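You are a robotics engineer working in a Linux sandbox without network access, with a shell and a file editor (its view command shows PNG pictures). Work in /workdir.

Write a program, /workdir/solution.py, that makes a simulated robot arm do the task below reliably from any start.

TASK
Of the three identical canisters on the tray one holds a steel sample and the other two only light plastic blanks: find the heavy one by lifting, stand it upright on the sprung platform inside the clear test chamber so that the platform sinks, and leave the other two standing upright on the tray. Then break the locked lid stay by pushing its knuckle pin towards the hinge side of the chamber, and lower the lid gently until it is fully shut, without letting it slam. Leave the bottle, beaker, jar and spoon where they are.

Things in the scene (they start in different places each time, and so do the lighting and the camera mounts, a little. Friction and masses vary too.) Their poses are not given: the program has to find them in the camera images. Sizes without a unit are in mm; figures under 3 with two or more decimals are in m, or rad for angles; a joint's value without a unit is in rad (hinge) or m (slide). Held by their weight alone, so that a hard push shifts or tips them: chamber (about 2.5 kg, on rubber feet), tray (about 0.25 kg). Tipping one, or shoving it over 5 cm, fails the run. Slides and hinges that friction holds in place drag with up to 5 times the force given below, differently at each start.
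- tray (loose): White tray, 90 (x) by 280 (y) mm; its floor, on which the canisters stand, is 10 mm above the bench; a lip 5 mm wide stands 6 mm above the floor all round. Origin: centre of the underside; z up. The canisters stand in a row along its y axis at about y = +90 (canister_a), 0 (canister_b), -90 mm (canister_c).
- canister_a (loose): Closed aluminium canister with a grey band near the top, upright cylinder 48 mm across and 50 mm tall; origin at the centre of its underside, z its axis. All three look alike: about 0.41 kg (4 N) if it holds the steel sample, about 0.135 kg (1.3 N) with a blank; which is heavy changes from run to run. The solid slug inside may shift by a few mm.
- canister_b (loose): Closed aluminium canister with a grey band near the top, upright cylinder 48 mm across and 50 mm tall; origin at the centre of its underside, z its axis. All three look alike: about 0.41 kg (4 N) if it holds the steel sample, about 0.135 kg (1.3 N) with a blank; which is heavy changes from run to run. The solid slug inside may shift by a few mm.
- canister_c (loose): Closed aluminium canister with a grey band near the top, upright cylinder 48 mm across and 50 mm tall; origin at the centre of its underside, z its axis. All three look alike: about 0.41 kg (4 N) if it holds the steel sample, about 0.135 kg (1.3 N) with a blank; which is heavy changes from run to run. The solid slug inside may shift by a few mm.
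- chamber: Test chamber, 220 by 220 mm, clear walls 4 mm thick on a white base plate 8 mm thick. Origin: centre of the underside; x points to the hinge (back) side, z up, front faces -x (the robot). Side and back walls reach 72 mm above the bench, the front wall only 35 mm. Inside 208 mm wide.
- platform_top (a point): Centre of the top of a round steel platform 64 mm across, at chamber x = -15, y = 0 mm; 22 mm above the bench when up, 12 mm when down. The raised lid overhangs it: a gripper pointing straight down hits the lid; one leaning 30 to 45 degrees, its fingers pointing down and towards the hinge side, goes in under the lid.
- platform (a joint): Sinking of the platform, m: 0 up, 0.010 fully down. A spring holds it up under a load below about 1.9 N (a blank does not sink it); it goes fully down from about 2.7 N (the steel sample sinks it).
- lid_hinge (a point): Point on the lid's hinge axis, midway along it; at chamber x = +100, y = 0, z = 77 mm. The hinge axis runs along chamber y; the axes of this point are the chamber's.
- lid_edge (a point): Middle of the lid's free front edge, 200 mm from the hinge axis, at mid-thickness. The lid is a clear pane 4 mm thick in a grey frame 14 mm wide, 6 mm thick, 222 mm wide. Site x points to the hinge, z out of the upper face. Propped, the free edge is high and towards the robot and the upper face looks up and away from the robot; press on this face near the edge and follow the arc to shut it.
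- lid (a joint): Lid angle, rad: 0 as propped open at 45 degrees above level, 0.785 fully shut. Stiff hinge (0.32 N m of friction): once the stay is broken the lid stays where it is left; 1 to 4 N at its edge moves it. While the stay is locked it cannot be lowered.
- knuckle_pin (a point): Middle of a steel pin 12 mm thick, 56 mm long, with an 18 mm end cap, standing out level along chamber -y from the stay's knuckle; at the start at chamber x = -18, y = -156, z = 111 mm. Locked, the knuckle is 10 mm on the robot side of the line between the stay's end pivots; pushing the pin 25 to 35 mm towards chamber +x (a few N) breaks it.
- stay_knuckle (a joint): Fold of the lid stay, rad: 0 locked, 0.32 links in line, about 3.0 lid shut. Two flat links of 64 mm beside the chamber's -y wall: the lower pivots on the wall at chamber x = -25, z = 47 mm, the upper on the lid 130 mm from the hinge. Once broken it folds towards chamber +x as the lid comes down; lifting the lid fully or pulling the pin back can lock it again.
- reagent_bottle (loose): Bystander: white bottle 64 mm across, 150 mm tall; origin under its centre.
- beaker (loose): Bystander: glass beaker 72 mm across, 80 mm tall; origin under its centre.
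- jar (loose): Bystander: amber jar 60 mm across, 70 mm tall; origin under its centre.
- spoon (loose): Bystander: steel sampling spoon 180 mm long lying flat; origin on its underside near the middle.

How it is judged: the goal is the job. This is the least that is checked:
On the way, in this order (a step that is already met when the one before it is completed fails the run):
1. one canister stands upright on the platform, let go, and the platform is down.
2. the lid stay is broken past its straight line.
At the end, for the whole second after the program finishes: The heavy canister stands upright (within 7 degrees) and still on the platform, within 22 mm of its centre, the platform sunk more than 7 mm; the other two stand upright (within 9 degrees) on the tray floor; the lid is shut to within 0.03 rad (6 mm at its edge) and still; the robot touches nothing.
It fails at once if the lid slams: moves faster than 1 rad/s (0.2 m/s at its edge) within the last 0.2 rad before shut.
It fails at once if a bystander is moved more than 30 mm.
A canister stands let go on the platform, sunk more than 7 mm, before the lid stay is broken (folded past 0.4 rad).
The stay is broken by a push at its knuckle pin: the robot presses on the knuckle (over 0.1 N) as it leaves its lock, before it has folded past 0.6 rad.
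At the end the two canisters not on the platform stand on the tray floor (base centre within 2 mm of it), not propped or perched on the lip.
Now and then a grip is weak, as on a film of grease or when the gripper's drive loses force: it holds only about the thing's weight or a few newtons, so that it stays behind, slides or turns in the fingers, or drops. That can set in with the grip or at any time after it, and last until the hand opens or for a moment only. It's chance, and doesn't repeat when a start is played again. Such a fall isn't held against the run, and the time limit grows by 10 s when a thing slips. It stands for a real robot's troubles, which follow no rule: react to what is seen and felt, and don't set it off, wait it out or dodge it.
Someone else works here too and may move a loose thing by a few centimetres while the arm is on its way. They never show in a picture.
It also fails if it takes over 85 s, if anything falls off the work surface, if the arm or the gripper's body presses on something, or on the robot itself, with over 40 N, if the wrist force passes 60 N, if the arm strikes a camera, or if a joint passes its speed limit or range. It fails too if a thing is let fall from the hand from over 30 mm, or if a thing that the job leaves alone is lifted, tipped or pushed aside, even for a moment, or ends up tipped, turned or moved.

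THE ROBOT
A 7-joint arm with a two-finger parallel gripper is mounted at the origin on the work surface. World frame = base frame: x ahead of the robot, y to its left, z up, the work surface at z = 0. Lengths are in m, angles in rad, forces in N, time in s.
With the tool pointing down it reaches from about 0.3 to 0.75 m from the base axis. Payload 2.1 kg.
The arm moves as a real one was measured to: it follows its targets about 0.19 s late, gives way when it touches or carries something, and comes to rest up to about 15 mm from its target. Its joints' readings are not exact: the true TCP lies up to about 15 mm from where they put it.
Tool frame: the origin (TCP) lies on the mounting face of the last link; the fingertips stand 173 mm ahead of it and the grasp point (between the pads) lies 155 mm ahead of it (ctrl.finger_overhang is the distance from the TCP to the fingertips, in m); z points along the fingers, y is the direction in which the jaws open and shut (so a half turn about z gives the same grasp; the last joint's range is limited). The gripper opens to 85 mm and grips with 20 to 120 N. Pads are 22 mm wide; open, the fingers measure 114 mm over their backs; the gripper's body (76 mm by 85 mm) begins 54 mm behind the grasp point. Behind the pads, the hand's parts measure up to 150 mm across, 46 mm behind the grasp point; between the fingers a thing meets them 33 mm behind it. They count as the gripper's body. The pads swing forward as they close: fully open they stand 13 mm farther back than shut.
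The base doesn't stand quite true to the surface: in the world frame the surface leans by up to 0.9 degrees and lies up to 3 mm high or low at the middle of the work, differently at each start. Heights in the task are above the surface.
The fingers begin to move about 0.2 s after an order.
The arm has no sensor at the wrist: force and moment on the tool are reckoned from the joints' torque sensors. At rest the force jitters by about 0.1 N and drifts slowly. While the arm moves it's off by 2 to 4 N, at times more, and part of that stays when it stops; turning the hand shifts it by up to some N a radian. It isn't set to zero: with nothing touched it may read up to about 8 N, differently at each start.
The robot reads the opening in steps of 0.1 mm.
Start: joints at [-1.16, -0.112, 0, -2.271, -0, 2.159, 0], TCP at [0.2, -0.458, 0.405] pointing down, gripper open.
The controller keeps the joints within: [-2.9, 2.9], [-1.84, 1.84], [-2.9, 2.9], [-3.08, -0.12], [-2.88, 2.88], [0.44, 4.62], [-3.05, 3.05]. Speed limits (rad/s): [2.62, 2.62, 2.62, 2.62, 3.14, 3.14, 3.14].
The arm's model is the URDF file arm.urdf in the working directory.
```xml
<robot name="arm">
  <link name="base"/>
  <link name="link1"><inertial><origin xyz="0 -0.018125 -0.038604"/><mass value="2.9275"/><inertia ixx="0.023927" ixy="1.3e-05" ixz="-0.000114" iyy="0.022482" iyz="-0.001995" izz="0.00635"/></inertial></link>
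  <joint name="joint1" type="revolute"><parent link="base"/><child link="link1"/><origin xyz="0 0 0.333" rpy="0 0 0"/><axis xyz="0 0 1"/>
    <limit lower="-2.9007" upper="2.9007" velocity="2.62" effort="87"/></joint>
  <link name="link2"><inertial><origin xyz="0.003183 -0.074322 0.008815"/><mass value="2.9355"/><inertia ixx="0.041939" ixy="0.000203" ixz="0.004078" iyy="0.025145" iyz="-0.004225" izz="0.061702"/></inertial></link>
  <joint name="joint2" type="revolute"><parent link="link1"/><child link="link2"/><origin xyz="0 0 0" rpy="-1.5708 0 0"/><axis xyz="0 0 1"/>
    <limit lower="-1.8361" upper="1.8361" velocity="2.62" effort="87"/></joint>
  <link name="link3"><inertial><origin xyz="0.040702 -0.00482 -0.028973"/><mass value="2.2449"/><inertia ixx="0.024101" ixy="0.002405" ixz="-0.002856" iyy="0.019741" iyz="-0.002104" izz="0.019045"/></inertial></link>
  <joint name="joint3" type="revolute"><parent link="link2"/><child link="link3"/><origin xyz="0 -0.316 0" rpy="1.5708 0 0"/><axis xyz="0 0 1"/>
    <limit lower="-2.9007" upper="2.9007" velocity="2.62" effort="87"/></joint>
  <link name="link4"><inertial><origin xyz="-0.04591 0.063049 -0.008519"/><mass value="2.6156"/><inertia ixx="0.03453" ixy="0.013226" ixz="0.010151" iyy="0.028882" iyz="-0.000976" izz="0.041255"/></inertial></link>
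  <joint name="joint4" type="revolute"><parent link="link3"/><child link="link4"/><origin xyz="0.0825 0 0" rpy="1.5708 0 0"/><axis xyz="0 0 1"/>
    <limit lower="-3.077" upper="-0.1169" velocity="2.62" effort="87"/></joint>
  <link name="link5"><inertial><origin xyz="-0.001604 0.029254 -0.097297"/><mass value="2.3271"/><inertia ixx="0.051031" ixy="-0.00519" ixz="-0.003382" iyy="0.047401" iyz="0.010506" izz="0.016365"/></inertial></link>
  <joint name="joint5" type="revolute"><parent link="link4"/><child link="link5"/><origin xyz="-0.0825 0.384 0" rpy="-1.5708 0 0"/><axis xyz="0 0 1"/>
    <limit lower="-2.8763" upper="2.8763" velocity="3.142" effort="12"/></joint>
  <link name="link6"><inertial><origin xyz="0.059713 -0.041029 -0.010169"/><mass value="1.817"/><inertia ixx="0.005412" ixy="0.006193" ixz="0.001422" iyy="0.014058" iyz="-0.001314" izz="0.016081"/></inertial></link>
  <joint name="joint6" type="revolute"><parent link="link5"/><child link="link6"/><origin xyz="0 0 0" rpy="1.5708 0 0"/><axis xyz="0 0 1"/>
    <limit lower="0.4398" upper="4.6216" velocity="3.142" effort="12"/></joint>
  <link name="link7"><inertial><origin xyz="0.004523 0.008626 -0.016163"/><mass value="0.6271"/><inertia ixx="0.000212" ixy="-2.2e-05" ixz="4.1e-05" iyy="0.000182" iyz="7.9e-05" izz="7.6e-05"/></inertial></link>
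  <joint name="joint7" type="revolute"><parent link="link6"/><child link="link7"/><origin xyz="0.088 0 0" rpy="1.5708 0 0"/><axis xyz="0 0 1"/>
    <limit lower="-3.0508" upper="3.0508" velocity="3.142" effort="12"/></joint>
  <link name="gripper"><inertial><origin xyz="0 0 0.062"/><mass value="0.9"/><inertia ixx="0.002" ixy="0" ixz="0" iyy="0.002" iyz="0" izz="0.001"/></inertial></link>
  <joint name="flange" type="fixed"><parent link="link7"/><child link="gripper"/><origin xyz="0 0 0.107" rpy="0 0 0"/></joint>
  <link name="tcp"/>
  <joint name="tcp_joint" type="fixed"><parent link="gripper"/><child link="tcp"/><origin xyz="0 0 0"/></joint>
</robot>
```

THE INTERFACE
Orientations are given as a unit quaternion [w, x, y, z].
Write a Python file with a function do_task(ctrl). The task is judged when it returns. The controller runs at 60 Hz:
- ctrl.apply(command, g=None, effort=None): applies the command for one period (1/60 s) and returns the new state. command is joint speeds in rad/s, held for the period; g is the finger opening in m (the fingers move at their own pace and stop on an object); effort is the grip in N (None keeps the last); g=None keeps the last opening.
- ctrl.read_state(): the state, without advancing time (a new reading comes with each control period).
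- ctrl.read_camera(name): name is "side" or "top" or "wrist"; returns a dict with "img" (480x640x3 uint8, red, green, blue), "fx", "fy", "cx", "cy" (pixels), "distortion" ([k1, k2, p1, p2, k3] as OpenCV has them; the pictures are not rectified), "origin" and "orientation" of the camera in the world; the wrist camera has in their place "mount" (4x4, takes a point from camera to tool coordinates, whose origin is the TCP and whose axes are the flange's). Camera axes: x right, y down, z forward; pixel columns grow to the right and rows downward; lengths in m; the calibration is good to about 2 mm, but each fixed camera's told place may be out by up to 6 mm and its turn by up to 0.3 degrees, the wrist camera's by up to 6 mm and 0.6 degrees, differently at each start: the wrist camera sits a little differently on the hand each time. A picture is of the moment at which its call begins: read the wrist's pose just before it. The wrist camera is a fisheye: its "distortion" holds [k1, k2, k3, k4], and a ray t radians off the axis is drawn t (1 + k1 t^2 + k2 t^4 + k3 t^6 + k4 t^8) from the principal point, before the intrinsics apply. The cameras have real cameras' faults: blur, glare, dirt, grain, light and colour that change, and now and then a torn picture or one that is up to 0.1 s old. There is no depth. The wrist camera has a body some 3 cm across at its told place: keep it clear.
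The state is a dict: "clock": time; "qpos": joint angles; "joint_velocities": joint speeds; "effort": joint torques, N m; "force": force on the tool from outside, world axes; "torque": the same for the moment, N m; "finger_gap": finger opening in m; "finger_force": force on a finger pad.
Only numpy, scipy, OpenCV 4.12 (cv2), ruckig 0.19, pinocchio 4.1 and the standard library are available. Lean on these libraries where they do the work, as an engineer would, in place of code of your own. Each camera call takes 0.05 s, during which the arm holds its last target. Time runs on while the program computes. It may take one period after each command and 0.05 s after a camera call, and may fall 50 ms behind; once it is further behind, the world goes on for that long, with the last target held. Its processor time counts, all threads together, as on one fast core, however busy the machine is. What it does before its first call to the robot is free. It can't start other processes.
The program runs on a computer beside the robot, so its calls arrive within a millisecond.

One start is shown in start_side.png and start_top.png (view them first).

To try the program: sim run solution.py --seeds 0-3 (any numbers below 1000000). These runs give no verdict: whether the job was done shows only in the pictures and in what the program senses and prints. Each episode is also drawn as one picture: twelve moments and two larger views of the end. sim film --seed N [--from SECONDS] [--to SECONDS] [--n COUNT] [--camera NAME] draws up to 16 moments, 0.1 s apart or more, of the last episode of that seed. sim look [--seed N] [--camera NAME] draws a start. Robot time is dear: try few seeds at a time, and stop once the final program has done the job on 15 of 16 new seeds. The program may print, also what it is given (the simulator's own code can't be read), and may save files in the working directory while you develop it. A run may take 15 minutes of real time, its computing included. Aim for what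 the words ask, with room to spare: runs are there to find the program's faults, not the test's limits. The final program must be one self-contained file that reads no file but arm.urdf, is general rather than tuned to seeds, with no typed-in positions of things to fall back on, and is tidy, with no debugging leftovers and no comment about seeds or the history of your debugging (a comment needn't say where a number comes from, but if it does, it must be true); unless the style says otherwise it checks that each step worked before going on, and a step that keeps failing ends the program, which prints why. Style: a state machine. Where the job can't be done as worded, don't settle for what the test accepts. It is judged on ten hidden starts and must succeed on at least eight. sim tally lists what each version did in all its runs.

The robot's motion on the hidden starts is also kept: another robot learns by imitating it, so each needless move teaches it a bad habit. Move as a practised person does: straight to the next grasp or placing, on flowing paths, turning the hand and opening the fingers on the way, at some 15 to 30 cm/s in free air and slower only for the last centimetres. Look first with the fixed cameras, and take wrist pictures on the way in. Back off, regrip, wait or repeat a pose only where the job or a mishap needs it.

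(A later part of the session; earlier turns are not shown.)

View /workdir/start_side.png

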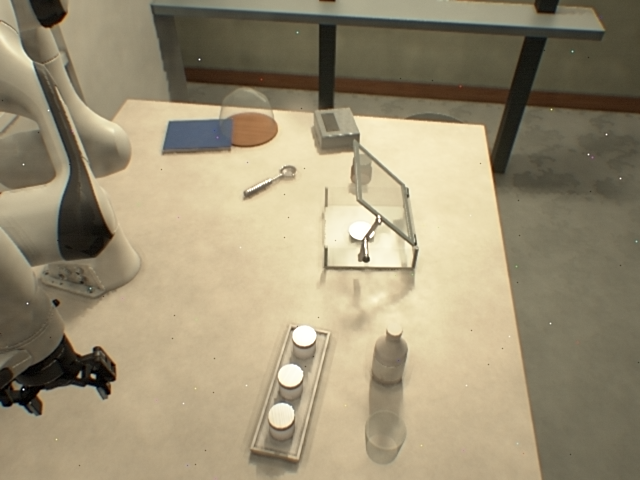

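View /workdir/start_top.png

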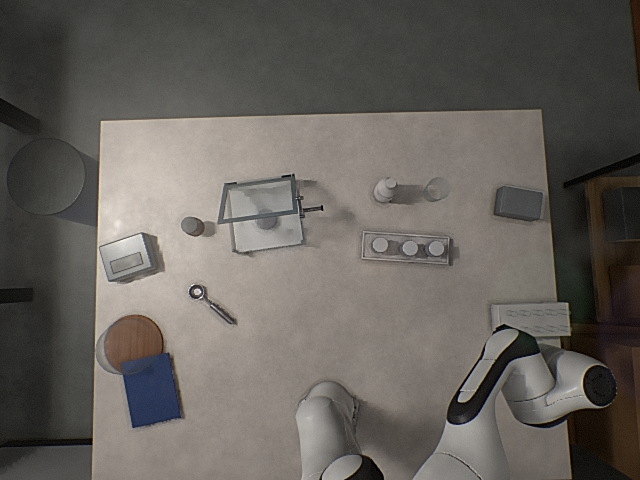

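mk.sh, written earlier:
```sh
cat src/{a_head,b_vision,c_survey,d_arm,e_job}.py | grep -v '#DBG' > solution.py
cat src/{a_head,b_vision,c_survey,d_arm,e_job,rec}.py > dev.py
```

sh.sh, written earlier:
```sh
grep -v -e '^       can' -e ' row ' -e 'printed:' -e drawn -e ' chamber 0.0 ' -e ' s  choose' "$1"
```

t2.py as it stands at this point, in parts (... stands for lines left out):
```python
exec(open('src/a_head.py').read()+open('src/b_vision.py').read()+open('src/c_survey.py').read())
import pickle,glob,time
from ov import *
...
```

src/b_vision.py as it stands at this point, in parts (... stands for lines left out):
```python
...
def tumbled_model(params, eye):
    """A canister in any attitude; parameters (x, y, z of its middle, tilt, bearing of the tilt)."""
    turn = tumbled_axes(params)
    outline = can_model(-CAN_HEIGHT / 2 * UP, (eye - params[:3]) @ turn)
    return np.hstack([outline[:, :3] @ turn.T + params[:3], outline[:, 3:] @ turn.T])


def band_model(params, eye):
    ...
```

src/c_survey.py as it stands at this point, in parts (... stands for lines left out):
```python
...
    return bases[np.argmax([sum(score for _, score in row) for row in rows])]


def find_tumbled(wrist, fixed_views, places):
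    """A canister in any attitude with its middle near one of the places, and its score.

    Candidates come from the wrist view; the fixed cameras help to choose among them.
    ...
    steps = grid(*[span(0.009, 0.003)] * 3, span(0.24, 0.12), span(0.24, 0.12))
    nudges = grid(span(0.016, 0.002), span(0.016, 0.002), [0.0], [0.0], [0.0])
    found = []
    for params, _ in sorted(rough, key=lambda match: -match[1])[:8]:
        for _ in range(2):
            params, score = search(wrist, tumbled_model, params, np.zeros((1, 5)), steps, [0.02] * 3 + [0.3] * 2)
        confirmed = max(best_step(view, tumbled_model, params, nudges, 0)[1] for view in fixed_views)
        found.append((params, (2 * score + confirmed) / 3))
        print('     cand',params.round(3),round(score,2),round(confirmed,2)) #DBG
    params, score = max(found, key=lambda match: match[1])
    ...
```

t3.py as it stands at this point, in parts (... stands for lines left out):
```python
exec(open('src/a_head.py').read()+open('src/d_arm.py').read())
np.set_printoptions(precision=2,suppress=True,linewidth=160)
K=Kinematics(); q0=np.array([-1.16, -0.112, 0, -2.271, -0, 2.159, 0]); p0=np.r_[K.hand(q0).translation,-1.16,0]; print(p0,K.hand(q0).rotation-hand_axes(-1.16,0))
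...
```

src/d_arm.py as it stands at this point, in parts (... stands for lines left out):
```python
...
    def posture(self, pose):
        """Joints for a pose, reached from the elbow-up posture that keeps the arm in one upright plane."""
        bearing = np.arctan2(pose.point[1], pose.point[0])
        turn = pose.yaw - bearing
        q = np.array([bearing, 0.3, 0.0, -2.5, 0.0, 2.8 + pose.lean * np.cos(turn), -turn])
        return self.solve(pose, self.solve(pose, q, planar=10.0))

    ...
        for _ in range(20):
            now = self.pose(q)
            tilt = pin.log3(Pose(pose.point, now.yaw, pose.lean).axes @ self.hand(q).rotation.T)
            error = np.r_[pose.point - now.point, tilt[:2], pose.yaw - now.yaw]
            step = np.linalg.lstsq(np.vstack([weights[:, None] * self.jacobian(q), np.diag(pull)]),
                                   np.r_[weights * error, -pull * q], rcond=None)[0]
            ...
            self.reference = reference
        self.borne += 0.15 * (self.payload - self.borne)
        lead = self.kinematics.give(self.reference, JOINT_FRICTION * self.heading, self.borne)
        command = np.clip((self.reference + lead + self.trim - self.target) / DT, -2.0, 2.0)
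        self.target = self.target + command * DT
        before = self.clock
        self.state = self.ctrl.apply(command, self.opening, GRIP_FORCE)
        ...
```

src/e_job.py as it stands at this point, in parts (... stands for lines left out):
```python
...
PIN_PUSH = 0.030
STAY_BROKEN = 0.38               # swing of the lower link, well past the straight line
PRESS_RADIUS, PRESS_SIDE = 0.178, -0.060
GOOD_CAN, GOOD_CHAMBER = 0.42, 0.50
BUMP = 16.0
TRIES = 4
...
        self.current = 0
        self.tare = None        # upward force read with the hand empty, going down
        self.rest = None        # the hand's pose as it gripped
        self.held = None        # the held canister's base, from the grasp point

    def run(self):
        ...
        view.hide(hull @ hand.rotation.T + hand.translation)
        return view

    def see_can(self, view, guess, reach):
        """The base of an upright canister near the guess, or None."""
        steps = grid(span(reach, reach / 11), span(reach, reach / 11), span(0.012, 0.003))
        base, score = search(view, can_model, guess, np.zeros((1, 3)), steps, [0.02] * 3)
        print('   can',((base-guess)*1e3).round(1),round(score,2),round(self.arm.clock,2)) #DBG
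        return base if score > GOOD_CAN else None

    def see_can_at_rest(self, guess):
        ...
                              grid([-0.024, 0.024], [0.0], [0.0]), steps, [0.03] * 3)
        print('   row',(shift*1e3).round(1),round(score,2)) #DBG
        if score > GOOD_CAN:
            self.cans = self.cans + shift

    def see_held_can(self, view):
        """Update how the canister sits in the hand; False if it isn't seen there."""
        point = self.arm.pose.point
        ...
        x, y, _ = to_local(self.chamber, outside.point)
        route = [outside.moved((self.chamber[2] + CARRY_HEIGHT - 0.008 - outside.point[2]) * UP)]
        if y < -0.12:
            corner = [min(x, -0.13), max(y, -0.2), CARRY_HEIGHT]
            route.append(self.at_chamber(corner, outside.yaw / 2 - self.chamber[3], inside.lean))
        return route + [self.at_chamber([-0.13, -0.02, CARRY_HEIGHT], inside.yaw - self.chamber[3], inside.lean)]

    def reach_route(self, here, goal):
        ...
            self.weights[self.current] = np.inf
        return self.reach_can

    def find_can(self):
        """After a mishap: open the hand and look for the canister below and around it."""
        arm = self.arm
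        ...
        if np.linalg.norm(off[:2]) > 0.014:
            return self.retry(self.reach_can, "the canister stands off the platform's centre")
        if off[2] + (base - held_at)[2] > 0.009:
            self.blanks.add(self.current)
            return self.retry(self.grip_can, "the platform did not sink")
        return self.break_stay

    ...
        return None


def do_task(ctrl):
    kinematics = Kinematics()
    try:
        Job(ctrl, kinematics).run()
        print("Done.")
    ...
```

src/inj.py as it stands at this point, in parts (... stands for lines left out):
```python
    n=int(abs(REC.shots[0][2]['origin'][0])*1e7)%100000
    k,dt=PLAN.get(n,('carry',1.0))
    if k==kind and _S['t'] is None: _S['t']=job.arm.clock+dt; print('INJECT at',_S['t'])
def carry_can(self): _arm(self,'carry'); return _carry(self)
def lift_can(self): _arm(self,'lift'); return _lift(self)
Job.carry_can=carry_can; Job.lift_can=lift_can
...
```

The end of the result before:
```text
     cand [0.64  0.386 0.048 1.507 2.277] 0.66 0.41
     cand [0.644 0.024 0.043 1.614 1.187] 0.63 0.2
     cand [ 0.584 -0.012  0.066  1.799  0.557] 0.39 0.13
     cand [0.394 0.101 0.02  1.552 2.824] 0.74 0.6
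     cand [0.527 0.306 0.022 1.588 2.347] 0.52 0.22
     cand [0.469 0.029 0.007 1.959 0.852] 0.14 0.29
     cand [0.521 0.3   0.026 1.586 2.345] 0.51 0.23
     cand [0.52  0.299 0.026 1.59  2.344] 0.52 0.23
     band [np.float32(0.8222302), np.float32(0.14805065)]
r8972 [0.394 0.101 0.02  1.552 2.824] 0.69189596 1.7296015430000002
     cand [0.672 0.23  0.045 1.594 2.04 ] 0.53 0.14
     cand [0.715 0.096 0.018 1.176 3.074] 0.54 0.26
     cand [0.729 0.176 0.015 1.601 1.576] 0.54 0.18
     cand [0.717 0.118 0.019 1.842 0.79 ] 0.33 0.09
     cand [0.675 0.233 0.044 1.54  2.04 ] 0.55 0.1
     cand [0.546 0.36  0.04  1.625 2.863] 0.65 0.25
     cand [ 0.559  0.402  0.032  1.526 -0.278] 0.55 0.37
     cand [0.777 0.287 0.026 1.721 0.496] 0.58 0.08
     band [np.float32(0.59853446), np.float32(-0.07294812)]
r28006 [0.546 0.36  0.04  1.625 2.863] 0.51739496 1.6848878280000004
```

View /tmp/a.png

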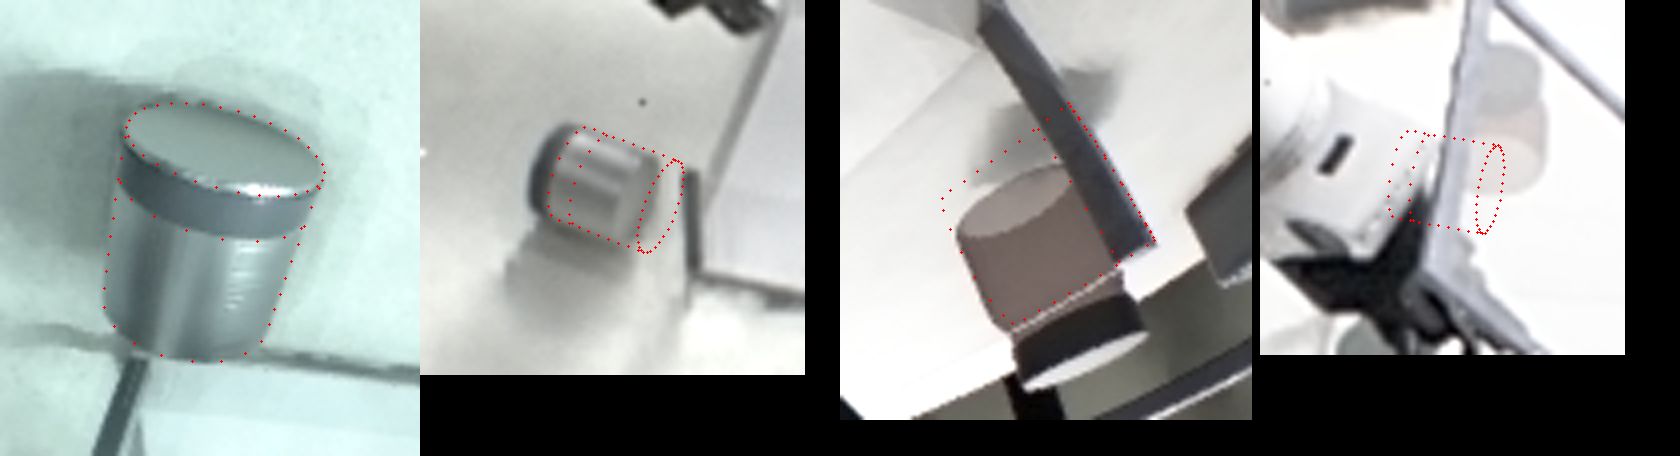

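```bash
cd /workdir; python3 - <<'E'
s=open('src/b_vision.py').read()
s=s.replace('''(eye - params[:3]) @ turn)
''','''(eye - params[:3]) @ turn)
    outline = np.vstack([outline[:32:2], outline[32:]])    # so that an end seen edge-on can't carry the match
''')
open('src/b_vision.py','w').write(s)
s=open('src/c_survey.py').read()
s=s.replace("-match[1])[:8]","-match[1])[:12]").replace("(2 * score + confirmed) / 3","(score + confirmed) / 2")
open('src/c_survey.py','w').write(s)
s=open('src/d_arm.py').read()
s=s.replace("turn = pose.yaw - bearing\n","turn = wrapped(pose.yaw - bearing)\n").replace("pose.yaw - now.yaw]","wrapped(pose.yaw - now.yaw)]")
s=s.replace('''                break
        return q
''','''                break
        return np.clip(q, self.model.lowerPositionLimit + 0.05, self.model.upperPositionLimit - 0.05)
''')
s=s.replace('''        command = np.clip((self.reference + lead + self.trim - self.target) / DT, -2.0, 2.0)
''','''        model = self.kinematics.model
        wanted = np.clip(self.reference + lead + self.trim, model.lowerPositionLimit + 0.02, model.upperPositionLimit - 0.02)
        command = np.clip((wanted - self.target) / DT, -2.0, 2.0)
''')
open('src/d_arm.py','w').write(s)
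s=open('src/a_head.py').read()
s=s.replace('''def unit(''','''def wrapped(angle):
    return (angle + np.pi) % (2 * np.pi) - np.pi


def unit(''')
open('src/a_head.py','w').write(s)

s=open('src/e_job.py').read()
a=s.index("    def find_can(");b=s.index("    def carry_can")
s=s[:a]+s[b:]
s=s.replace('''

def do_task''','''
    # ---- states after a mishap

    def find_can(self):
        """Open the hand and see whether the canister still stands where it did; if not, back off and search."""
        arm = self.arm
        self.work_fingers(READY_GAP)
        if np.linalg.norm(self.cans[self.current] - arm.pose.point) < 0.11:
            base = self.see_can(self.wrist_view(), self.cans[self.current], 0.02, SURE_CAN)
            if base is not None:
                self.cans[self.current] = base
                return self.reach_can
        centre = arm.pose.point * [1, 1, 0] + (self.chamber[2] + 0.036) * UP
        if arm.pose.point[2] < self.chamber[2] + 0.11:
            arm.start([arm.pose.back(0.10, None if self.in_chamber(centre) else SLANT)], CRUISE)
            self.follow()
        arm.wait(0.4)
        view = self.wrist_view()
        fixed_views = [View(self.ctrl.read_camera(name)) for name in ("side", "top")]
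        places = centre + grid(span(0.15, 0.05), span(0.2, 0.05), [0.0])
        others = np.delete(self.cans, self.current, axis=0)
        self.fallen, score = find_tumbled(view, fixed_views, places, others)
        arm.tick(trimming=False)
        print('   found',self.fallen.round(3),round(score,2),arm.pose.point.round(3)) #DBG
        if score < SURE_CAN:
            return self.retry(self.find_can, "the canister was not found")
        self.cans[self.current] = self.fallen[:3] - CAN_HEIGHT / 2 * UP
        standing = tumbled_axes(self.fallen)[2, 2] > np.cos(0.2)
        return self.reach_can if standing else self.retry(self.grip_fallen_can, "the canister has fallen over")

    def fallen_pose(self):
        """Across a fallen canister's middle; in the open, leaning over its top end, to leave room to turn it up."""
        middle, axis = self.fallen[:3], tumbled_axes(self.fallen)[:, 2]
        bearing = np.arctan2(axis[1], axis[0])
        if self.in_chamber(middle):
            square_on = wrapped(4 * (bearing - self.chamber[3])) / 4
            return Pose(middle + 0.006 * UP, self.chamber[3] + np.clip(square_on, -0.3, 0.3), LEAN)
        radial = np.arctan2(middle[1], middle[0])
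        lean = 0.0 if self.in_chamber(middle + 0.1 * axis) else -0.3
        return Pose(middle + 0.004 * UP, radial + np.clip(wrapped(bearing - radial), -2.9, 2.9), lean)

    def grip_fallen_can(self):
        arm, goal = self.arm, self.fallen_pose()
        arm.opening = 0.08
        arm.start([goal.back(0.10), goal.back(0.04), goal], CRUISE, [(0.06, NEAR)])

        def look():
            steps = grid(span(0.02, 0.002), span(0.02, 0.002), span(0.008, 0.004), [0.0], span(0.15, 0.15))
            self.fallen, score = search(self.wrist_view(), tumbled_model, self.fallen, np.zeros((1, 5)), steps,
                                        [0.02] * 3 + [0.1] * 2)
            print('   fallen',self.fallen.round(3),round(score,2)) #DBG
            return Pose(self.fallen_pose().point, goal.yaw, goal.lean) if score > GOOD_CAN else None

        if not self.follow(look, [0.04]):
            return self.find_can
        arm.wait(0.15, trimming=True)
        self.work_fingers(0.0)
        return self.find_can if self.hand_empty() else self.stand_can_up

    def stand_can_up(self):
        """Take it to the free bench before the tray and let go as nearly upright as the hand can turn it."""
        arm, here = self.arm, self.arm.pose
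        axis = tumbled_axes(self.fallen)[:, 2] @ here.axes
        spot = min(self.homes.values(), key=lambda home: home[1]) - [0.11, 0.0, TRAY_FLOOR]
        spot[1] = min(spot[1], -np.sqrt(max(0.5 ** 2 - spot[0] ** 2, 0.0)))
        goal = max((Pose(spot, np.arctan2(spot[1], spot[0]), lean) for lean in np.linspace(0.3, 0.92, 9)),
                   key=lambda pose: (pose.axes @ axis)[2])
        upright = abs((goal.axes @ axis)[2])
        goal = goal.moved((CAN_HEIGHT / 2 * upright + CAN_RADIUS * np.sqrt(1 - upright ** 2) + 0.003) * UP)
        clear = here.moved((self.chamber[2] + CARRY_HEIGHT - here.point[2]) * UP)
        way_out = [here.moved(0.04 * UP)] + self.doorway(goal, here)[:0:-1] if self.in_chamber(here.point) else [clear]
        arm.payload = SAMPLE_WEIGHT
        arm.start(way_out + [goal.moved(0.11 * UP), goal.moved(0.04 * UP), goal], CRUISE, [(0.025, CREEP)])
        if self.follow(stop=self.hand_empty):
            arm.wait(0.15, trimming=True)
            self.work_fingers(0.085)
            arm.start([arm.pose.back(0.08, SLANT)], CRUISE)
            self.follow()
            self.cans[self.current] = spot
        return self.find_can


def do_task''')
s=s.replace('''    def see_can(self, view, guess, reach):''','''    def see_can(self, view, guess, reach, needed=GOOD_CAN):''').replace("return base if score > GOOD_CAN else None","return base if score > needed else None")
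s=s.replace("GOOD_CAN, GOOD_CHAMBER = 0.42, 0.50","GOOD_CAN, SURE_CAN, GOOD_CHAMBER = 0.42, 0.55, 0.50    # edge agreement")
s=s.replace('''        self.held = None ''','''        self.fallen = None      # middle and attitude of a dropped canister
        self.held = None ''')
s=s.replace("min(x, -0.13)","min(x, -0.115)").replace("[-0.13, -0.02, CARRY","[-0.12, -0.02, CARRY")
s=s.replace('''            self.cans = self.cans + shift
''','''            self.cans = self.cans + shift
            self.chamber[2] += shift[2]
''')
s=s.replace('''            self.blanks.add(self.current)
''','''            self.blanks.add(self.current)
''').replace('self.retry(self.grip_can, "the platform did not sink")','self.retry(self.reach_can, "the platform did not sink")')
open('src/e_job.py','w').write(s)
s=open('src/c_survey.py').read()
s=s.replace("fixed_views, places):","fixed_views, places, others):").replace("one of the places, and its score.","one of the places, but none of the others; and its score.")
s=s.replace('''        found.append((params, (score + confirmed) / 2))
''','''        known = np.linalg.norm(others[:, :2] - params[:2], axis=1).min() < 1.8 * CAN_RADIUS
        found.append((params, 0.0 if known else (score + confirmed) / 2))
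''')
open('src/c_survey.py','w').write(s)
E
python3 t7.py | grep carry; bash mk.sh; (cat dev.py; echo "PLAN={84917:('carry',1.0),8972:('carry',1.9),28006:('carry',2.45),7495:('lift',.85)}"; cat src/inj.py) > inj.py; for s in 2 11 5; do sim run inj.py --seeds $s; done > o2.txt; bash sh.sh o2.txt
```

```text
 carry  {'lid': 21, 'walls': 22, 'pin': 6, 'stay': 43, 'cans': 25} L=0.45 q4min=-2.98 q5=0.57 yawerr=0.03 leanerr=0.00 roll=-0.002 t=0.006
 carry  {'lid': 17, 'walls': 29, 'pin': 52, 'stay': 50, 'cans': 26} L=0.50 q4min=-2.99 q5=0.85 yawerr=0.05 leanerr=0.00 roll=-0.003 t=0.005
 carry  {'lid': 19, 'walls': 19, 'cans': 22} L=0.55 q4min=-3.00 q5=0.44 yawerr=0.00 leanerr=0.00 roll=-0.000 t=0.005
 carry  {'lid': 21, 'walls': 21, 'cans': 17} L=0.58 q4min=-2.86 q5=0.47 yawerr=0.00 leanerr=0.00 roll=-0.000 t=0.004
 carry  {'lid': 21, 'walls': 19, 'pin': 53, 'stay': 58, 'cans': 15} L=0.60 q4min=-2.82 q5=0.61 yawerr=0.03 leanerr=0.00 roll=-0.002 t=0.005
seed 2: ran (35.03 s, 8.84 s of it while the program computed)
  peaks (forces smoothed over 0.04 s; joint_speed as a share of its limit): {'wrist_N': 43.67, 'joint_speed': 0.53}; upsets: ['chamber was moved 19 mm at 10.4 s']
      0.0 s  survey
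        [ 0.0059  0.0002 -0.0029] 0.84 [ 0.572  0.145 -0.    -0.132] 0.57 [ 0.481 -0.23   0.    -0.176] 0.48
      1.0 s  reach_can
      4.0 s  grip_can
       off [ 1.  -0.9  0.8] 0.67
      4.5 s  lift_can
       held [  1.6  -0.5 -38.7] 0.55 5.47
             canister 0 weighs 4.4 N going up
      5.5 s  carry_can
    INJECT at 6.4667
             the canister slipped out of the fingers
      7.3 s  find_can
         cand [0.565 0.138 0.015 0.986 3.484] 0.75 0.41
         cand [0.56  0.136 0.019 0.981 3.454] 0.75 0.37
         cand [ 0.515 -0.118  0.035 -0.043 -0.37 ] 0.65 0.69
         cand [0.46  0.075 0.035 0.719 3.13 ] 0.41 0.21
         cand [ 0.515 -0.118  0.035 -0.043 -0.33 ] 0.65 0.68
         cand [ 0.498 -0.169  0.04   0.806  2.378] 0.73 0.34
         cand [0.562 0.137 0.017 0.986 3.507] 0.75 0.38
         cand [0.562 0.137 0.017 0.986 3.507] 0.75 0.38
         cand [ 0.535 -0.207  0.017  0.621  5.95 ] 0.59 0.18
         cand [0.463 0.083 0.03  0.743 3.532] 0.57 0.1
         cand [ 5.020e-01 -2.640e-01  1.000e-03  9.320e-01  2.306e+00] 0.75 0.39
         cand [ 0.535 -0.207  0.017  0.619  5.945] 0.59 0.17
         band [np.float32(0.69840693), np.float32(0.57706)]
       found [0.565 0.138 0.015 0.986 3.484] 0.58 [ 0.448 -0.006  0.135]
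             the canister has fallen over
      9.9 s  grip_fallen_can
       fallen [0.587 0.152 0.025 0.913 3.494] 0.26
       fallen [0.573 0.133 0.024 1.044 3.329] 0.59
       fallen [0.582 0.137 0.022 1.083 3.336] 0.64
     12.8 s  find_can
         cand [ 0.686 -0.008  0.052  1.667  0.979] 0.4 0.16
         cand [ 0.732 -0.02   0.04  -0.215  2.964] 0.42 0.24
         cand [0.712 0.041 0.053 1.571 2.977] 0.68 0.19
         cand [0.563 0.317 0.022 1.893 0.98 ] 0.55 0.11
         cand [0.677 0.041 0.056 1.357 2.901] 0.69 0.2
         cand [0.636 0.005 0.06  1.141 2.756] 0.5 0.35
         cand [0.587 0.134 0.01  0.892 3.372] 0.72 0.54
         cand [0.615 0.365 0.061 1.795 0.94 ] 0.13 0.12
         cand [0.733 0.212 0.044 1.567 1.419] 0.39 0.24
         cand [0.739 0.214 0.058 2.025 0.426] 0.3 0.09
         cand [0.61  0.36  0.051 1.777 0.957] 0.62 0.16
         cand [ 0.62  -0.04   0.066  1.771  0.52 ] 0.48 0.21
         band [np.float32(0.9122417), np.float32(0.89491165)]
       found [0.587 0.134 0.01  0.892 3.372] 0.63 [0.517 0.126 0.107]
             the canister has fallen over
     16.0 s  grip_fallen_can
       fallen [6.040e-01 1.410e-01 1.000e-03 9.430e-01 3.358e+00] 0.71
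       fallen [ 6.080e-01  1.340e-01 -1.000e-03  9.720e-01  3.284e+00] 0.71
       fallen [ 6.010e-01  1.280e-01 -2.000e-03  9.240e-01  3.343e+00] 0.57
     17.5 s  find_can
         cand [ 0.71   0.044  0.042  1.605 -0.182] 0.58 0.18
         cand [0.712 0.04  0.044 2.149 0.024] 0.51 0.05
         cand [ 0.769 -0.025  0.023  0.176  2.949] 0.53 0.04
         cand [ 6.740e-01 -2.000e-03  5.400e-02  1.382e+00  2.799e+00] 0.58 0.35
         cand [0.487 0.069 0.048 0.663 3.256] 0.31 0.37
         cand [ 0.655 -0.046  0.056  1.752  0.624] 0.49 0.19
         cand [0.668 0.004 0.051 1.183 2.987] 0.65 0.38
         cand [0.741 0.224 0.04  1.752 0.472] 0.15 0.08
         cand [0.571 0.311 0.025 2.358 0.958] 0.22 0.14
         cand [0.735 0.22  0.041 1.739 0.46 ] 0.57 0.09
         cand [0.735 0.123 0.04  1.798 0.021] 0.04 0.12
         cand [6.710e-01 1.000e-03 5.200e-02 1.231e+00 2.861e+00] 0.16 0.3
         band [np.float32(0.5964557), np.float32(0.5927728)]
       found [0.668 0.004 0.051 1.183 2.987] 0.51 [0.526 0.122 0.102]
             the canister was not found
     20.7 s  find_can
         cand [ 0.53   0.004 -0.007  0.671  2.966] 0.62 0.33
         cand [0.588 0.131 0.024 0.999 3.301] 0.26 0.43
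         cand [ 0.485 -0.088  0.069  1.065  2.2  ] 0.41 0.16
         cand [0.581 0.13  0.024 0.868 3.479] -0.03 0.45
         cand [ 0.53   0.004 -0.007  0.671  2.966] 0.62 0.33
         cand [0.594 0.142 0.018 2.049 0.748] 0.77 0.42
         cand [ 0.516 -0.117  0.035 -0.063 -0.241] 0.7 0.72
         cand [0.49  0.07  0.038 0.629 3.062] 0.59 0.26
         cand [0.527 0.244 0.052 1.589 2.356] 0.42 0.16
         cand [0.552 0.271 0.034 1.587 2.378] 0.43 0.11
         cand [0.594 0.142 0.018 2.051 0.743] 0.78 0.41
         cand [ 0.392 -0.06   0.053  0.618  2.39 ] 0.31 0.05
         band [np.float32(0.6789256), np.float32(0.4971499)]
       found [0.594 0.142 0.018 2.051 0.743] 0.6 [0.46  0.109 0.18 ]
             the canister has fallen over
     23.8 s  grip_fallen_can
       fallen [0.602 0.132 0.013 1.992 0.605] 0.41
       fallen [6.250e-01 1.320e-01 1.000e-03 1.935e+00 4.250e-01] 0.45
       fallen [ 6.28e-01  1.38e-01 -1.00e-03  1.95e+00  2.56e-01] 0.6
     26.7 s  find_can
         cand [0.809 0.222 0.036 1.284 3.175] 0.04 0.02
         cand [0.61  0.137 0.023 0.967 2.704] 0.38 0.33
         cand [ 0.68  -0.003  0.055  1.534  1.634] 0.53 0.3
         cand [ 0.68  -0.003  0.055  1.534  1.634] 0.53 0.3
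         cand [0.797 0.22  0.04  1.293 3.15 ] 0.01 0.07
         cand [ 0.653  0.134 -0.009  2.098 -0.04 ] 0.7 0.36
         cand [ 0.819 -0.021  0.019  1.522  1.013] 0.53 0.03
         cand [0.721 0.071 0.046 1.332 2.632] 0.36 0.17
         cand [0.591 0.353 0.061 1.111 3.805] 0.7 0.08
         cand [0.718 0.071 0.046 1.338 2.644] -0.42 0.18
         cand [ 0.699 -0.084  0.05   1.384  2.358] 0.03 0.12
         cand [0.601 0.361 0.063 0.646 3.898] 0.61 0.21
         band [np.float32(0.9131315), np.float32(0.54878795)]
       found [ 0.653  0.134 -0.009  2.098 -0.04 ] 0.53 [0.567 0.165 0.107]
             the canister was not found
     30.0 s  find_can
         cand [0.575 0.136 0.054 0.827 2.739] 0.72 0.28
         cand [0.574 0.136 0.053 0.831 2.726] 0.66 0.28
         cand [0.477 0.211 0.025 0.597 2.886] 0.31 0.18
         cand [0.574 0.136 0.053 0.831 2.726] 0.66 0.28
         cand [0.596 0.358 0.072 1.991 0.508] 0.71 0.09
         cand [0.603 0.364 0.074 1.279 0.598] 0.69 0.18
         cand [0.509 0.113 0.058 0.641 3.138] 0.41 0.06
         cand [0.4   0.39  0.011 0.635 4.656] 0.6 0.34
         cand [0.388 0.33  0.028 0.473 4.726] 0.14 0.33
         cand [ 0.564 -0.005  0.038  1.152  2.304] 0.2 0.15
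         cand [ 0.541 -0.041  0.009  0.92   2.168] 0.39 0.11
         cand [ 0.605  0.136  0.025  2.203 -0.151] 0.74 0.41
         band [np.float32(0.94472706), np.float32(0.9170904)]
       found [ 0.605  0.136  0.025  2.203 -0.151] 0.58 [0.509 0.184 0.187]
    Stopped: the canister has fallen over, 4 times.
    rec 84917
1 run
seed 11: ran (35.6 s, 9.2 s of it while the program computed)
  peaks (forces smoothed over 0.04 s; joint_speed as a share of its limit): {'wrist_N': 16.8, 'joint_speed': 0.63}
      0.0 s  survey
        [ 0.0063 -0.0005 -0.002 ] 0.84 [ 0.554  0.161 -0.    -0.143] 0.54 [ 0.446 -0.217  0.    -0.142] 0.57
      1.0 s  reach_can
      3.9 s  grip_can
       off [0.  0.1 0.6] 0.67
      4.4 s  lift_can
       held [  0.2   0.4 -38.3] 0.55 5.42
             canister 0 weighs 3.9 N going up
      5.4 s  carry_can
    INJECT at 7.324999999999999
             the canister slipped out of the fingers
      8.1 s  find_can
         cand [ 0.637  0.382  0.054 -0.005 -0.67 ] 0.69 0.51
         cand [0.652 0.065 0.054 1.312 2.87 ] 0.65 0.18
         cand [0.663 0.013 0.053 2.319 2.808] 0.5 0.13
         cand [0.591 0.345 0.061 0.824 3.813] 0.66 0.23
         cand [0.39  0.106 0.019 1.555 2.697] 0.68 0.65
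         cand [0.469 0.09  0.018 0.687 2.703] 0.64 0.28
         cand [0.59  0.345 0.063 0.748 3.795] 0.62 0.25
         cand [0.585 0.042 0.067 1.127 2.874] 0.32 0.18
         cand [0.452 0.045 0.033 1.651 1.041] 0.43 0.2
         cand [0.619 0.032 0.063 2.186 2.798] 0.51 0.32
         cand [0.555 0.153 0.01  0.898 2.971] 0.68 0.36
         cand [ 0.579 -0.012  0.067  1.805  0.556] 0.46 0.13
         band [np.float32(0.80146074), np.float32(0.016315844)]
       found [0.39  0.106 0.019 1.555 2.697] 0.67 [0.468 0.165 0.126]
             the canister has fallen over
     10.8 s  grip_fallen_can
       fallen [0.393 0.103 0.024 1.542 3.051] 0.64
     14.8 s  find_can
         cand [ 0.534  0.136  0.056 -0.219  0.258] 0.75 0.18
         cand [0.402 0.125 0.011 0.232 0.003] 0.61 0.47
         cand [0.402 0.125 0.011 0.232 0.003] 0.61 0.47
         cand [0.349 0.227 0.029 0.519 4.079] 0.53 0.2
         cand [0.301 0.151 0.032 0.663 5.771] 0.68 0.36
         cand [0.349 0.227 0.029 0.514 4.085] 0.53 0.2
         cand [ 0.478 -0.123  0.036 -0.02  -0.652] 0.72 0.54
         cand [0.244 0.051 0.02  0.823 0.212] 0.45 0.21
         cand [0.271 0.283 0.098 1.093 5.493] 0.18 0.12
         cand [ 0.316 -0.018  0.05   0.62   0.645] 0.6 0.34
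         cand [0.337 0.22  0.022 2.158 2.328] 0.63 0.34
         cand [ 0.412  0.123  0.059  0.25  -0.177] 0.68 0.47
         band [np.float32(0.7338971), np.float32(0.7177104)]
       found [ 0.412  0.123  0.059  0.25  -0.177] 0.57 [0.431 0.09  0.124]
             the canister has fallen over
     18.4 s  grip_fallen_can
       fallen [ 0.395  0.129  0.075  0.158 -0.337] 0.63
       fallen [ 0.395  0.131  0.07   0.098 -0.282] 0.68
     22.6 s  find_can
     23.3 s  reach_can
             the way in to the canister was not clear
     25.1 s  find_can
         cand [0.483 0.142 0.066 0.957 3.404] 0.74 0.26
         cand [0.388 0.126 0.026 0.622 3.5  ] 0.09 0.37
         cand [5.050e-01 3.120e-01 1.000e-03 1.334e+00 3.874e+00] 0.39 0.07
         cand [0.483 0.141 0.067 0.954 3.325] 0.77 0.26
         cand [0.52  0.158 0.038 0.94  3.428] 0.55 0.34
         cand [0.42  0.044 0.062 1.255 3.256] 0.36 0.15
         cand [0.437 0.1   0.044 0.746 3.174] 0.62 0.2
         cand [0.462 0.051 0.011 0.855 3.002] 0.08 0.22
         cand [0.427 0.1   0.055 0.737 3.163] 0.62 0.16
         cand [0.4   0.172 0.017 0.639 3.667] 0.44 0.27
         cand [0.486 0.299 0.026 0.18  2.774] 0.5 0.19
         cand [0.54  0.301 0.048 1.888 0.702] 0.44 0.1
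         band [np.float32(0.7631301), np.float32(0.7408209)]
       found [0.483 0.141 0.067 0.954 3.325] 0.51 [0.367 0.129 0.121]
             the canister was not found
     27.4 s  find_can
         cand [0.481 0.14  0.068 0.953 3.328] 0.69 0.27
         cand [0.388 0.13  0.019 0.637 3.389] 0.05 0.44
         cand [0.498 0.306 0.005 1.133 3.879] 0.22 0.1
         cand [0.482 0.141 0.067 0.956 3.329] 0.72 0.28
         cand [0.505 0.154 0.063 1.418 0.359] 0.53 0.2
         cand [0.44  0.042 0.039 1.126 3.212] 0.33 0.2
         cand [0.452 0.036 0.041 1.217 3.089] 0.32 0.27
         cand [0.43  0.1   0.052 0.737 3.165] 0.61 0.13
         cand [0.373 0.149 0.057 0.552 3.725] 0.53 0.32
         cand [0.424 0.1   0.058 0.734 3.166] 0.62 0.13
         cand [0.555 0.313 0.043 1.866 0.647] -0.02 0.07
         cand [0.443 0.207 0.048 1.038 3.961] 0.36 0.1
         band [np.float32(0.7162582), np.float32(0.74222946)]
       found [0.482 0.141 0.067 4.098 3.329] 0.5 [0.367 0.129 0.121]
             the canister was not found
     29.6 s  find_can
         cand [0.484 0.142 0.065 0.941 3.39 ] 0.05 0.29
         cand [0.377 0.126 0.022 0.642 3.126] 0.53 0.23
         cand [0.505 0.307 0.008 0.887 3.898] 0.41 0.18
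         cand [0.481 0.142 0.068 0.945 3.393] 0.64 0.27
         cand [0.501 0.153 0.066 1.408 0.391] 0.54 0.21
         cand [0.425 0.046 0.056 0.771 3.136] 0.63 0.23
         cand [0.459 0.053 0.025 1.226 3.154] 0.25 0.34
         cand [0.437 0.1   0.044 0.744 3.173] 0.62 0.21
         cand [0.385 0.158 0.031 0.556 3.754] 0.46 0.3
         cand [0.43  0.1   0.052 0.744 3.165] 0.62 0.12
         cand [0.485 0.299 0.026 0.18  2.683] 0.5 0.19
         cand [0.447 0.206 0.043 0.899 3.872] 0.62 0.12
         band [np.float32(0.8849055), np.float32(0.87806845)]
       found [0.481 0.142 0.068 0.945 3.393] 0.45 [0.367 0.129 0.121]
             the canister was not found
     31.9 s  find_can
         cand [0.485 0.142 0.065 0.964 3.326] 0.74 0.28
         cand [0.384 0.126 0.013 0.605 3.001] 0.57 0.36
         cand [0.494 0.302 0.01  1.208 3.882] 0.2 0.1
         cand [0.484 0.142 0.066 0.959 3.328] 0.71 0.29
         cand [0.508 0.157 0.064 1.361 0.413] 0.52 0.19
         cand [0.462 0.038 0.004 0.753 3.079] 0.68 0.35
         cand [0.437 0.1   0.044 0.747 3.168] 0.62 0.18
         cand [0.383 0.151 0.028 0.53  3.635] 0.53 0.41
         cand [0.443 0.049 0.054 1.184 3.357] 0.23 0.28
         cand [0.426 0.1   0.056 0.735 3.168] 0.62 0.13
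         cand [0.526 0.289 0.055 1.88  0.662] 0.45 0.09
         cand [0.484 0.297 0.026 0.21  2.985] 0.53 0.21
         band [np.float32(0.7578264), np.float32(0.7593511)]
       found [0.462 0.038 0.004 3.895 3.079] 0.52 [0.367 0.129 0.121]
    Stopped: the canister was not found, 4 times.
    rec 8972
1 run
seed 5: ran (46.82 s, 5.12 s of it while the program computed)
  peaks (forces smoothed over 0.04 s; joint_speed as a share of its limit): {'wrist_N': 14.96, 'joint_speed': 0.52}
      0.0 s  survey
        [-0.0027 -0.0003 -0.0004] 0.8 [ 0.597  0.185 -0.    -0.071] 0.65 [ 0.439 -0.246  0.    -0.174] 0.68
      0.9 s  reach_can
      3.7 s  grip_can
       off [0.8 0.2 1.2] 0.67
      4.2 s  lift_can
       held [  0.5   0.2 -37.7] 0.6 5.19
             canister 0 weighs 0.9 N going up
      5.2 s  return_can
             canister 0 weighs 0.9 N both ways
      6.8 s  reach_can
      9.0 s  grip_can
       off [ 0.6 -0.3  0.9] 0.67
      9.5 s  lift_can
       held [  0.5   0.4 -37.6] 0.61 10.51
             canister 1 weighs 4.4 N going up
     10.5 s  carry_can
    INJECT at 12.958300000000001
       held [  0.2   0.7 -37.6] 0.5 12.97
             the canister slipped out of the fingers
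     13.6 s  find_can
         cand [0.544 0.195 0.048 0.823 3.357] 0.53 0.37
         cand [0.493 0.12  0.063 0.538 2.672] 0.64 0.25
         cand [0.778 0.023 0.037 0.547 2.291] 0.56 0.03
         cand [0.557 0.378 0.069 0.014 0.018] 0.67 0.5
         cand [0.487 0.127 0.075 0.581 3.705] 0.62 0.32
         cand [0.661 0.054 0.059 1.077 2.969] 0.37 0.32
         cand [0.689 0.051 0.045 1.59  1.221] 0.49 0.28
         cand [ 0.558  0.38   0.069 -0.008 -0.519] 0.67 0.55
         cand [0.682 0.056 0.072 1.491 2.941] 0.52 0.45
         cand [ 0.71  -0.017  0.025  1.83   0.868] 0.33 0.11
         cand [0.814 0.407 0.02  0.461 4.135] 0.43 0.02
         cand [0.716 0.257 0.058 1.705 1.645] 0.31 0.23
         band [np.float32(0.59946054), np.float32(0.3934058)]
       found [ 0.558  0.38   0.069 -0.008 -0.519] 0.61 [0.529 0.176 0.145]
     16.9 s  reach_can
     19.9 s  grip_can
       off [ 2.9  0.7 -3. ] 0.67
     20.3 s  lift_can
       held [ -2.8  -6.  -41.8] 0.56 21.35
     21.4 s  carry_can
       chamber 0.028 [-0.9  1.4 -0.1 -4.7] 0.54 22.07
       held [  2.1  -3.1 -57.9] 0.55 23.05
       held [ -6.3  -4.3 -53.8] 0.48 23.12
     24.5 s  release_can
             the canister does not stand on the platform
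     24.9 s  find_can
         cand [0.544 0.168 0.042 0.776 3.345] 0.64 0.39
         cand [0.722 0.216 0.045 1.904 0.446] 0.74 0.07
         cand [0.806 0.071 0.026 1.347 2.983] 0.51 0.03
         cand [0.715 0.215 0.048 1.918 0.396] 0.65 0.06
         cand [ 0.535  0.08  -0.008  0.62   2.686] 0.66 0.31
         cand [ 0.751  0.013  0.049  1.84  -0.319] 0.72 0.03
         cand [0.72  0.216 0.046 1.911 0.408] 0.69 0.07
         cand [0.686 0.037 0.058 0.241 2.934] 0.57 0.36
         cand [0.74  0.189 0.041 1.887 0.13 ] 0.7 0.08
         cand [0.566 0.17  0.035 0.823 3.341] 0.74 0.34
         cand [0.707 0.33  0.042 1.016 3.732] 0.61 0.06
         cand [ 0.698 -0.025  0.045  1.76   0.906] 0.3 0.12
         band [np.float32(0.96386755), np.float32(0.96612436)]
       found [0.566 0.17  0.035 3.965 3.341] 0.54 [0.521 0.159 0.128]
             the canister was not found
     28.2 s  find_can
         cand [ 0.53   0.164  0.037 -0.052  0.218] 0.67 0.48
         cand [0.686 0.037 0.058 0.196 2.996] 0.56 0.44
         cand [0.725 0.216 0.044 1.909 0.519] 0.75 0.08
         cand [0.538 0.164 0.062 0.827 3.36 ] 0.76 0.39
         cand [0.505 0.091 0.041 0.598 2.751] 0.59 0.24
         cand [0.49  0.122 0.024 0.572 3.574] 0.39 0.33
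         cand [ 0.687  0.037  0.057 -0.204 -0.186] 0.57 0.43
         cand [0.437 0.084 0.045 0.569 2.425] 0.3 0.28
         cand [0.681 0.313 0.059 1.105 3.681] 0.58 0.11
         cand [0.517 0.083 0.02  0.578 3.263] 0.41 0.43
         cand [ 0.748  0.075  0.041  1.869 -0.064] 0.79 0.1
         cand [0.645 0.045 0.062 1.086 2.947] 0.5 0.3
         band [np.float32(0.9245897), np.float32(0.5434711)]
       found [ 0.53   0.164  0.037 -0.052  0.218] 0.58 [0.521 0.159 0.128]
     30.7 s  reach_can
     32.5 s  grip_can
       off [ 0.7  0.6 -0.2] 0.67
     33.0 s  lift_can
       held [ -1.5   0.  -38.3] 0.69 34.01
     34.0 s  carry_can
       held [ -1.5   0.1 -38.3] 0.7 34.39
     35.7 s  release_can
       placed [1.8 0.9 2.2] rise -0.3
     36.2 s  break_stay
       pushed short 2.9 [-3.3 -9.   2.8]
     39.8 s  shut_lid
       stay 0.0 [ 0.4 -2.9 -0.   9.8  2.8] 0.56 0.72 40.86
       stay 0.0 [  1.2   1.4  -0.  -12.8  34.6] 0.6 0.66 41.24
       lid True [ 0.4 -0.8  4.4] [-3.4 -1.7  8. ]
     44.5 s  leave
    Done.
    rec 28006
1 run
```

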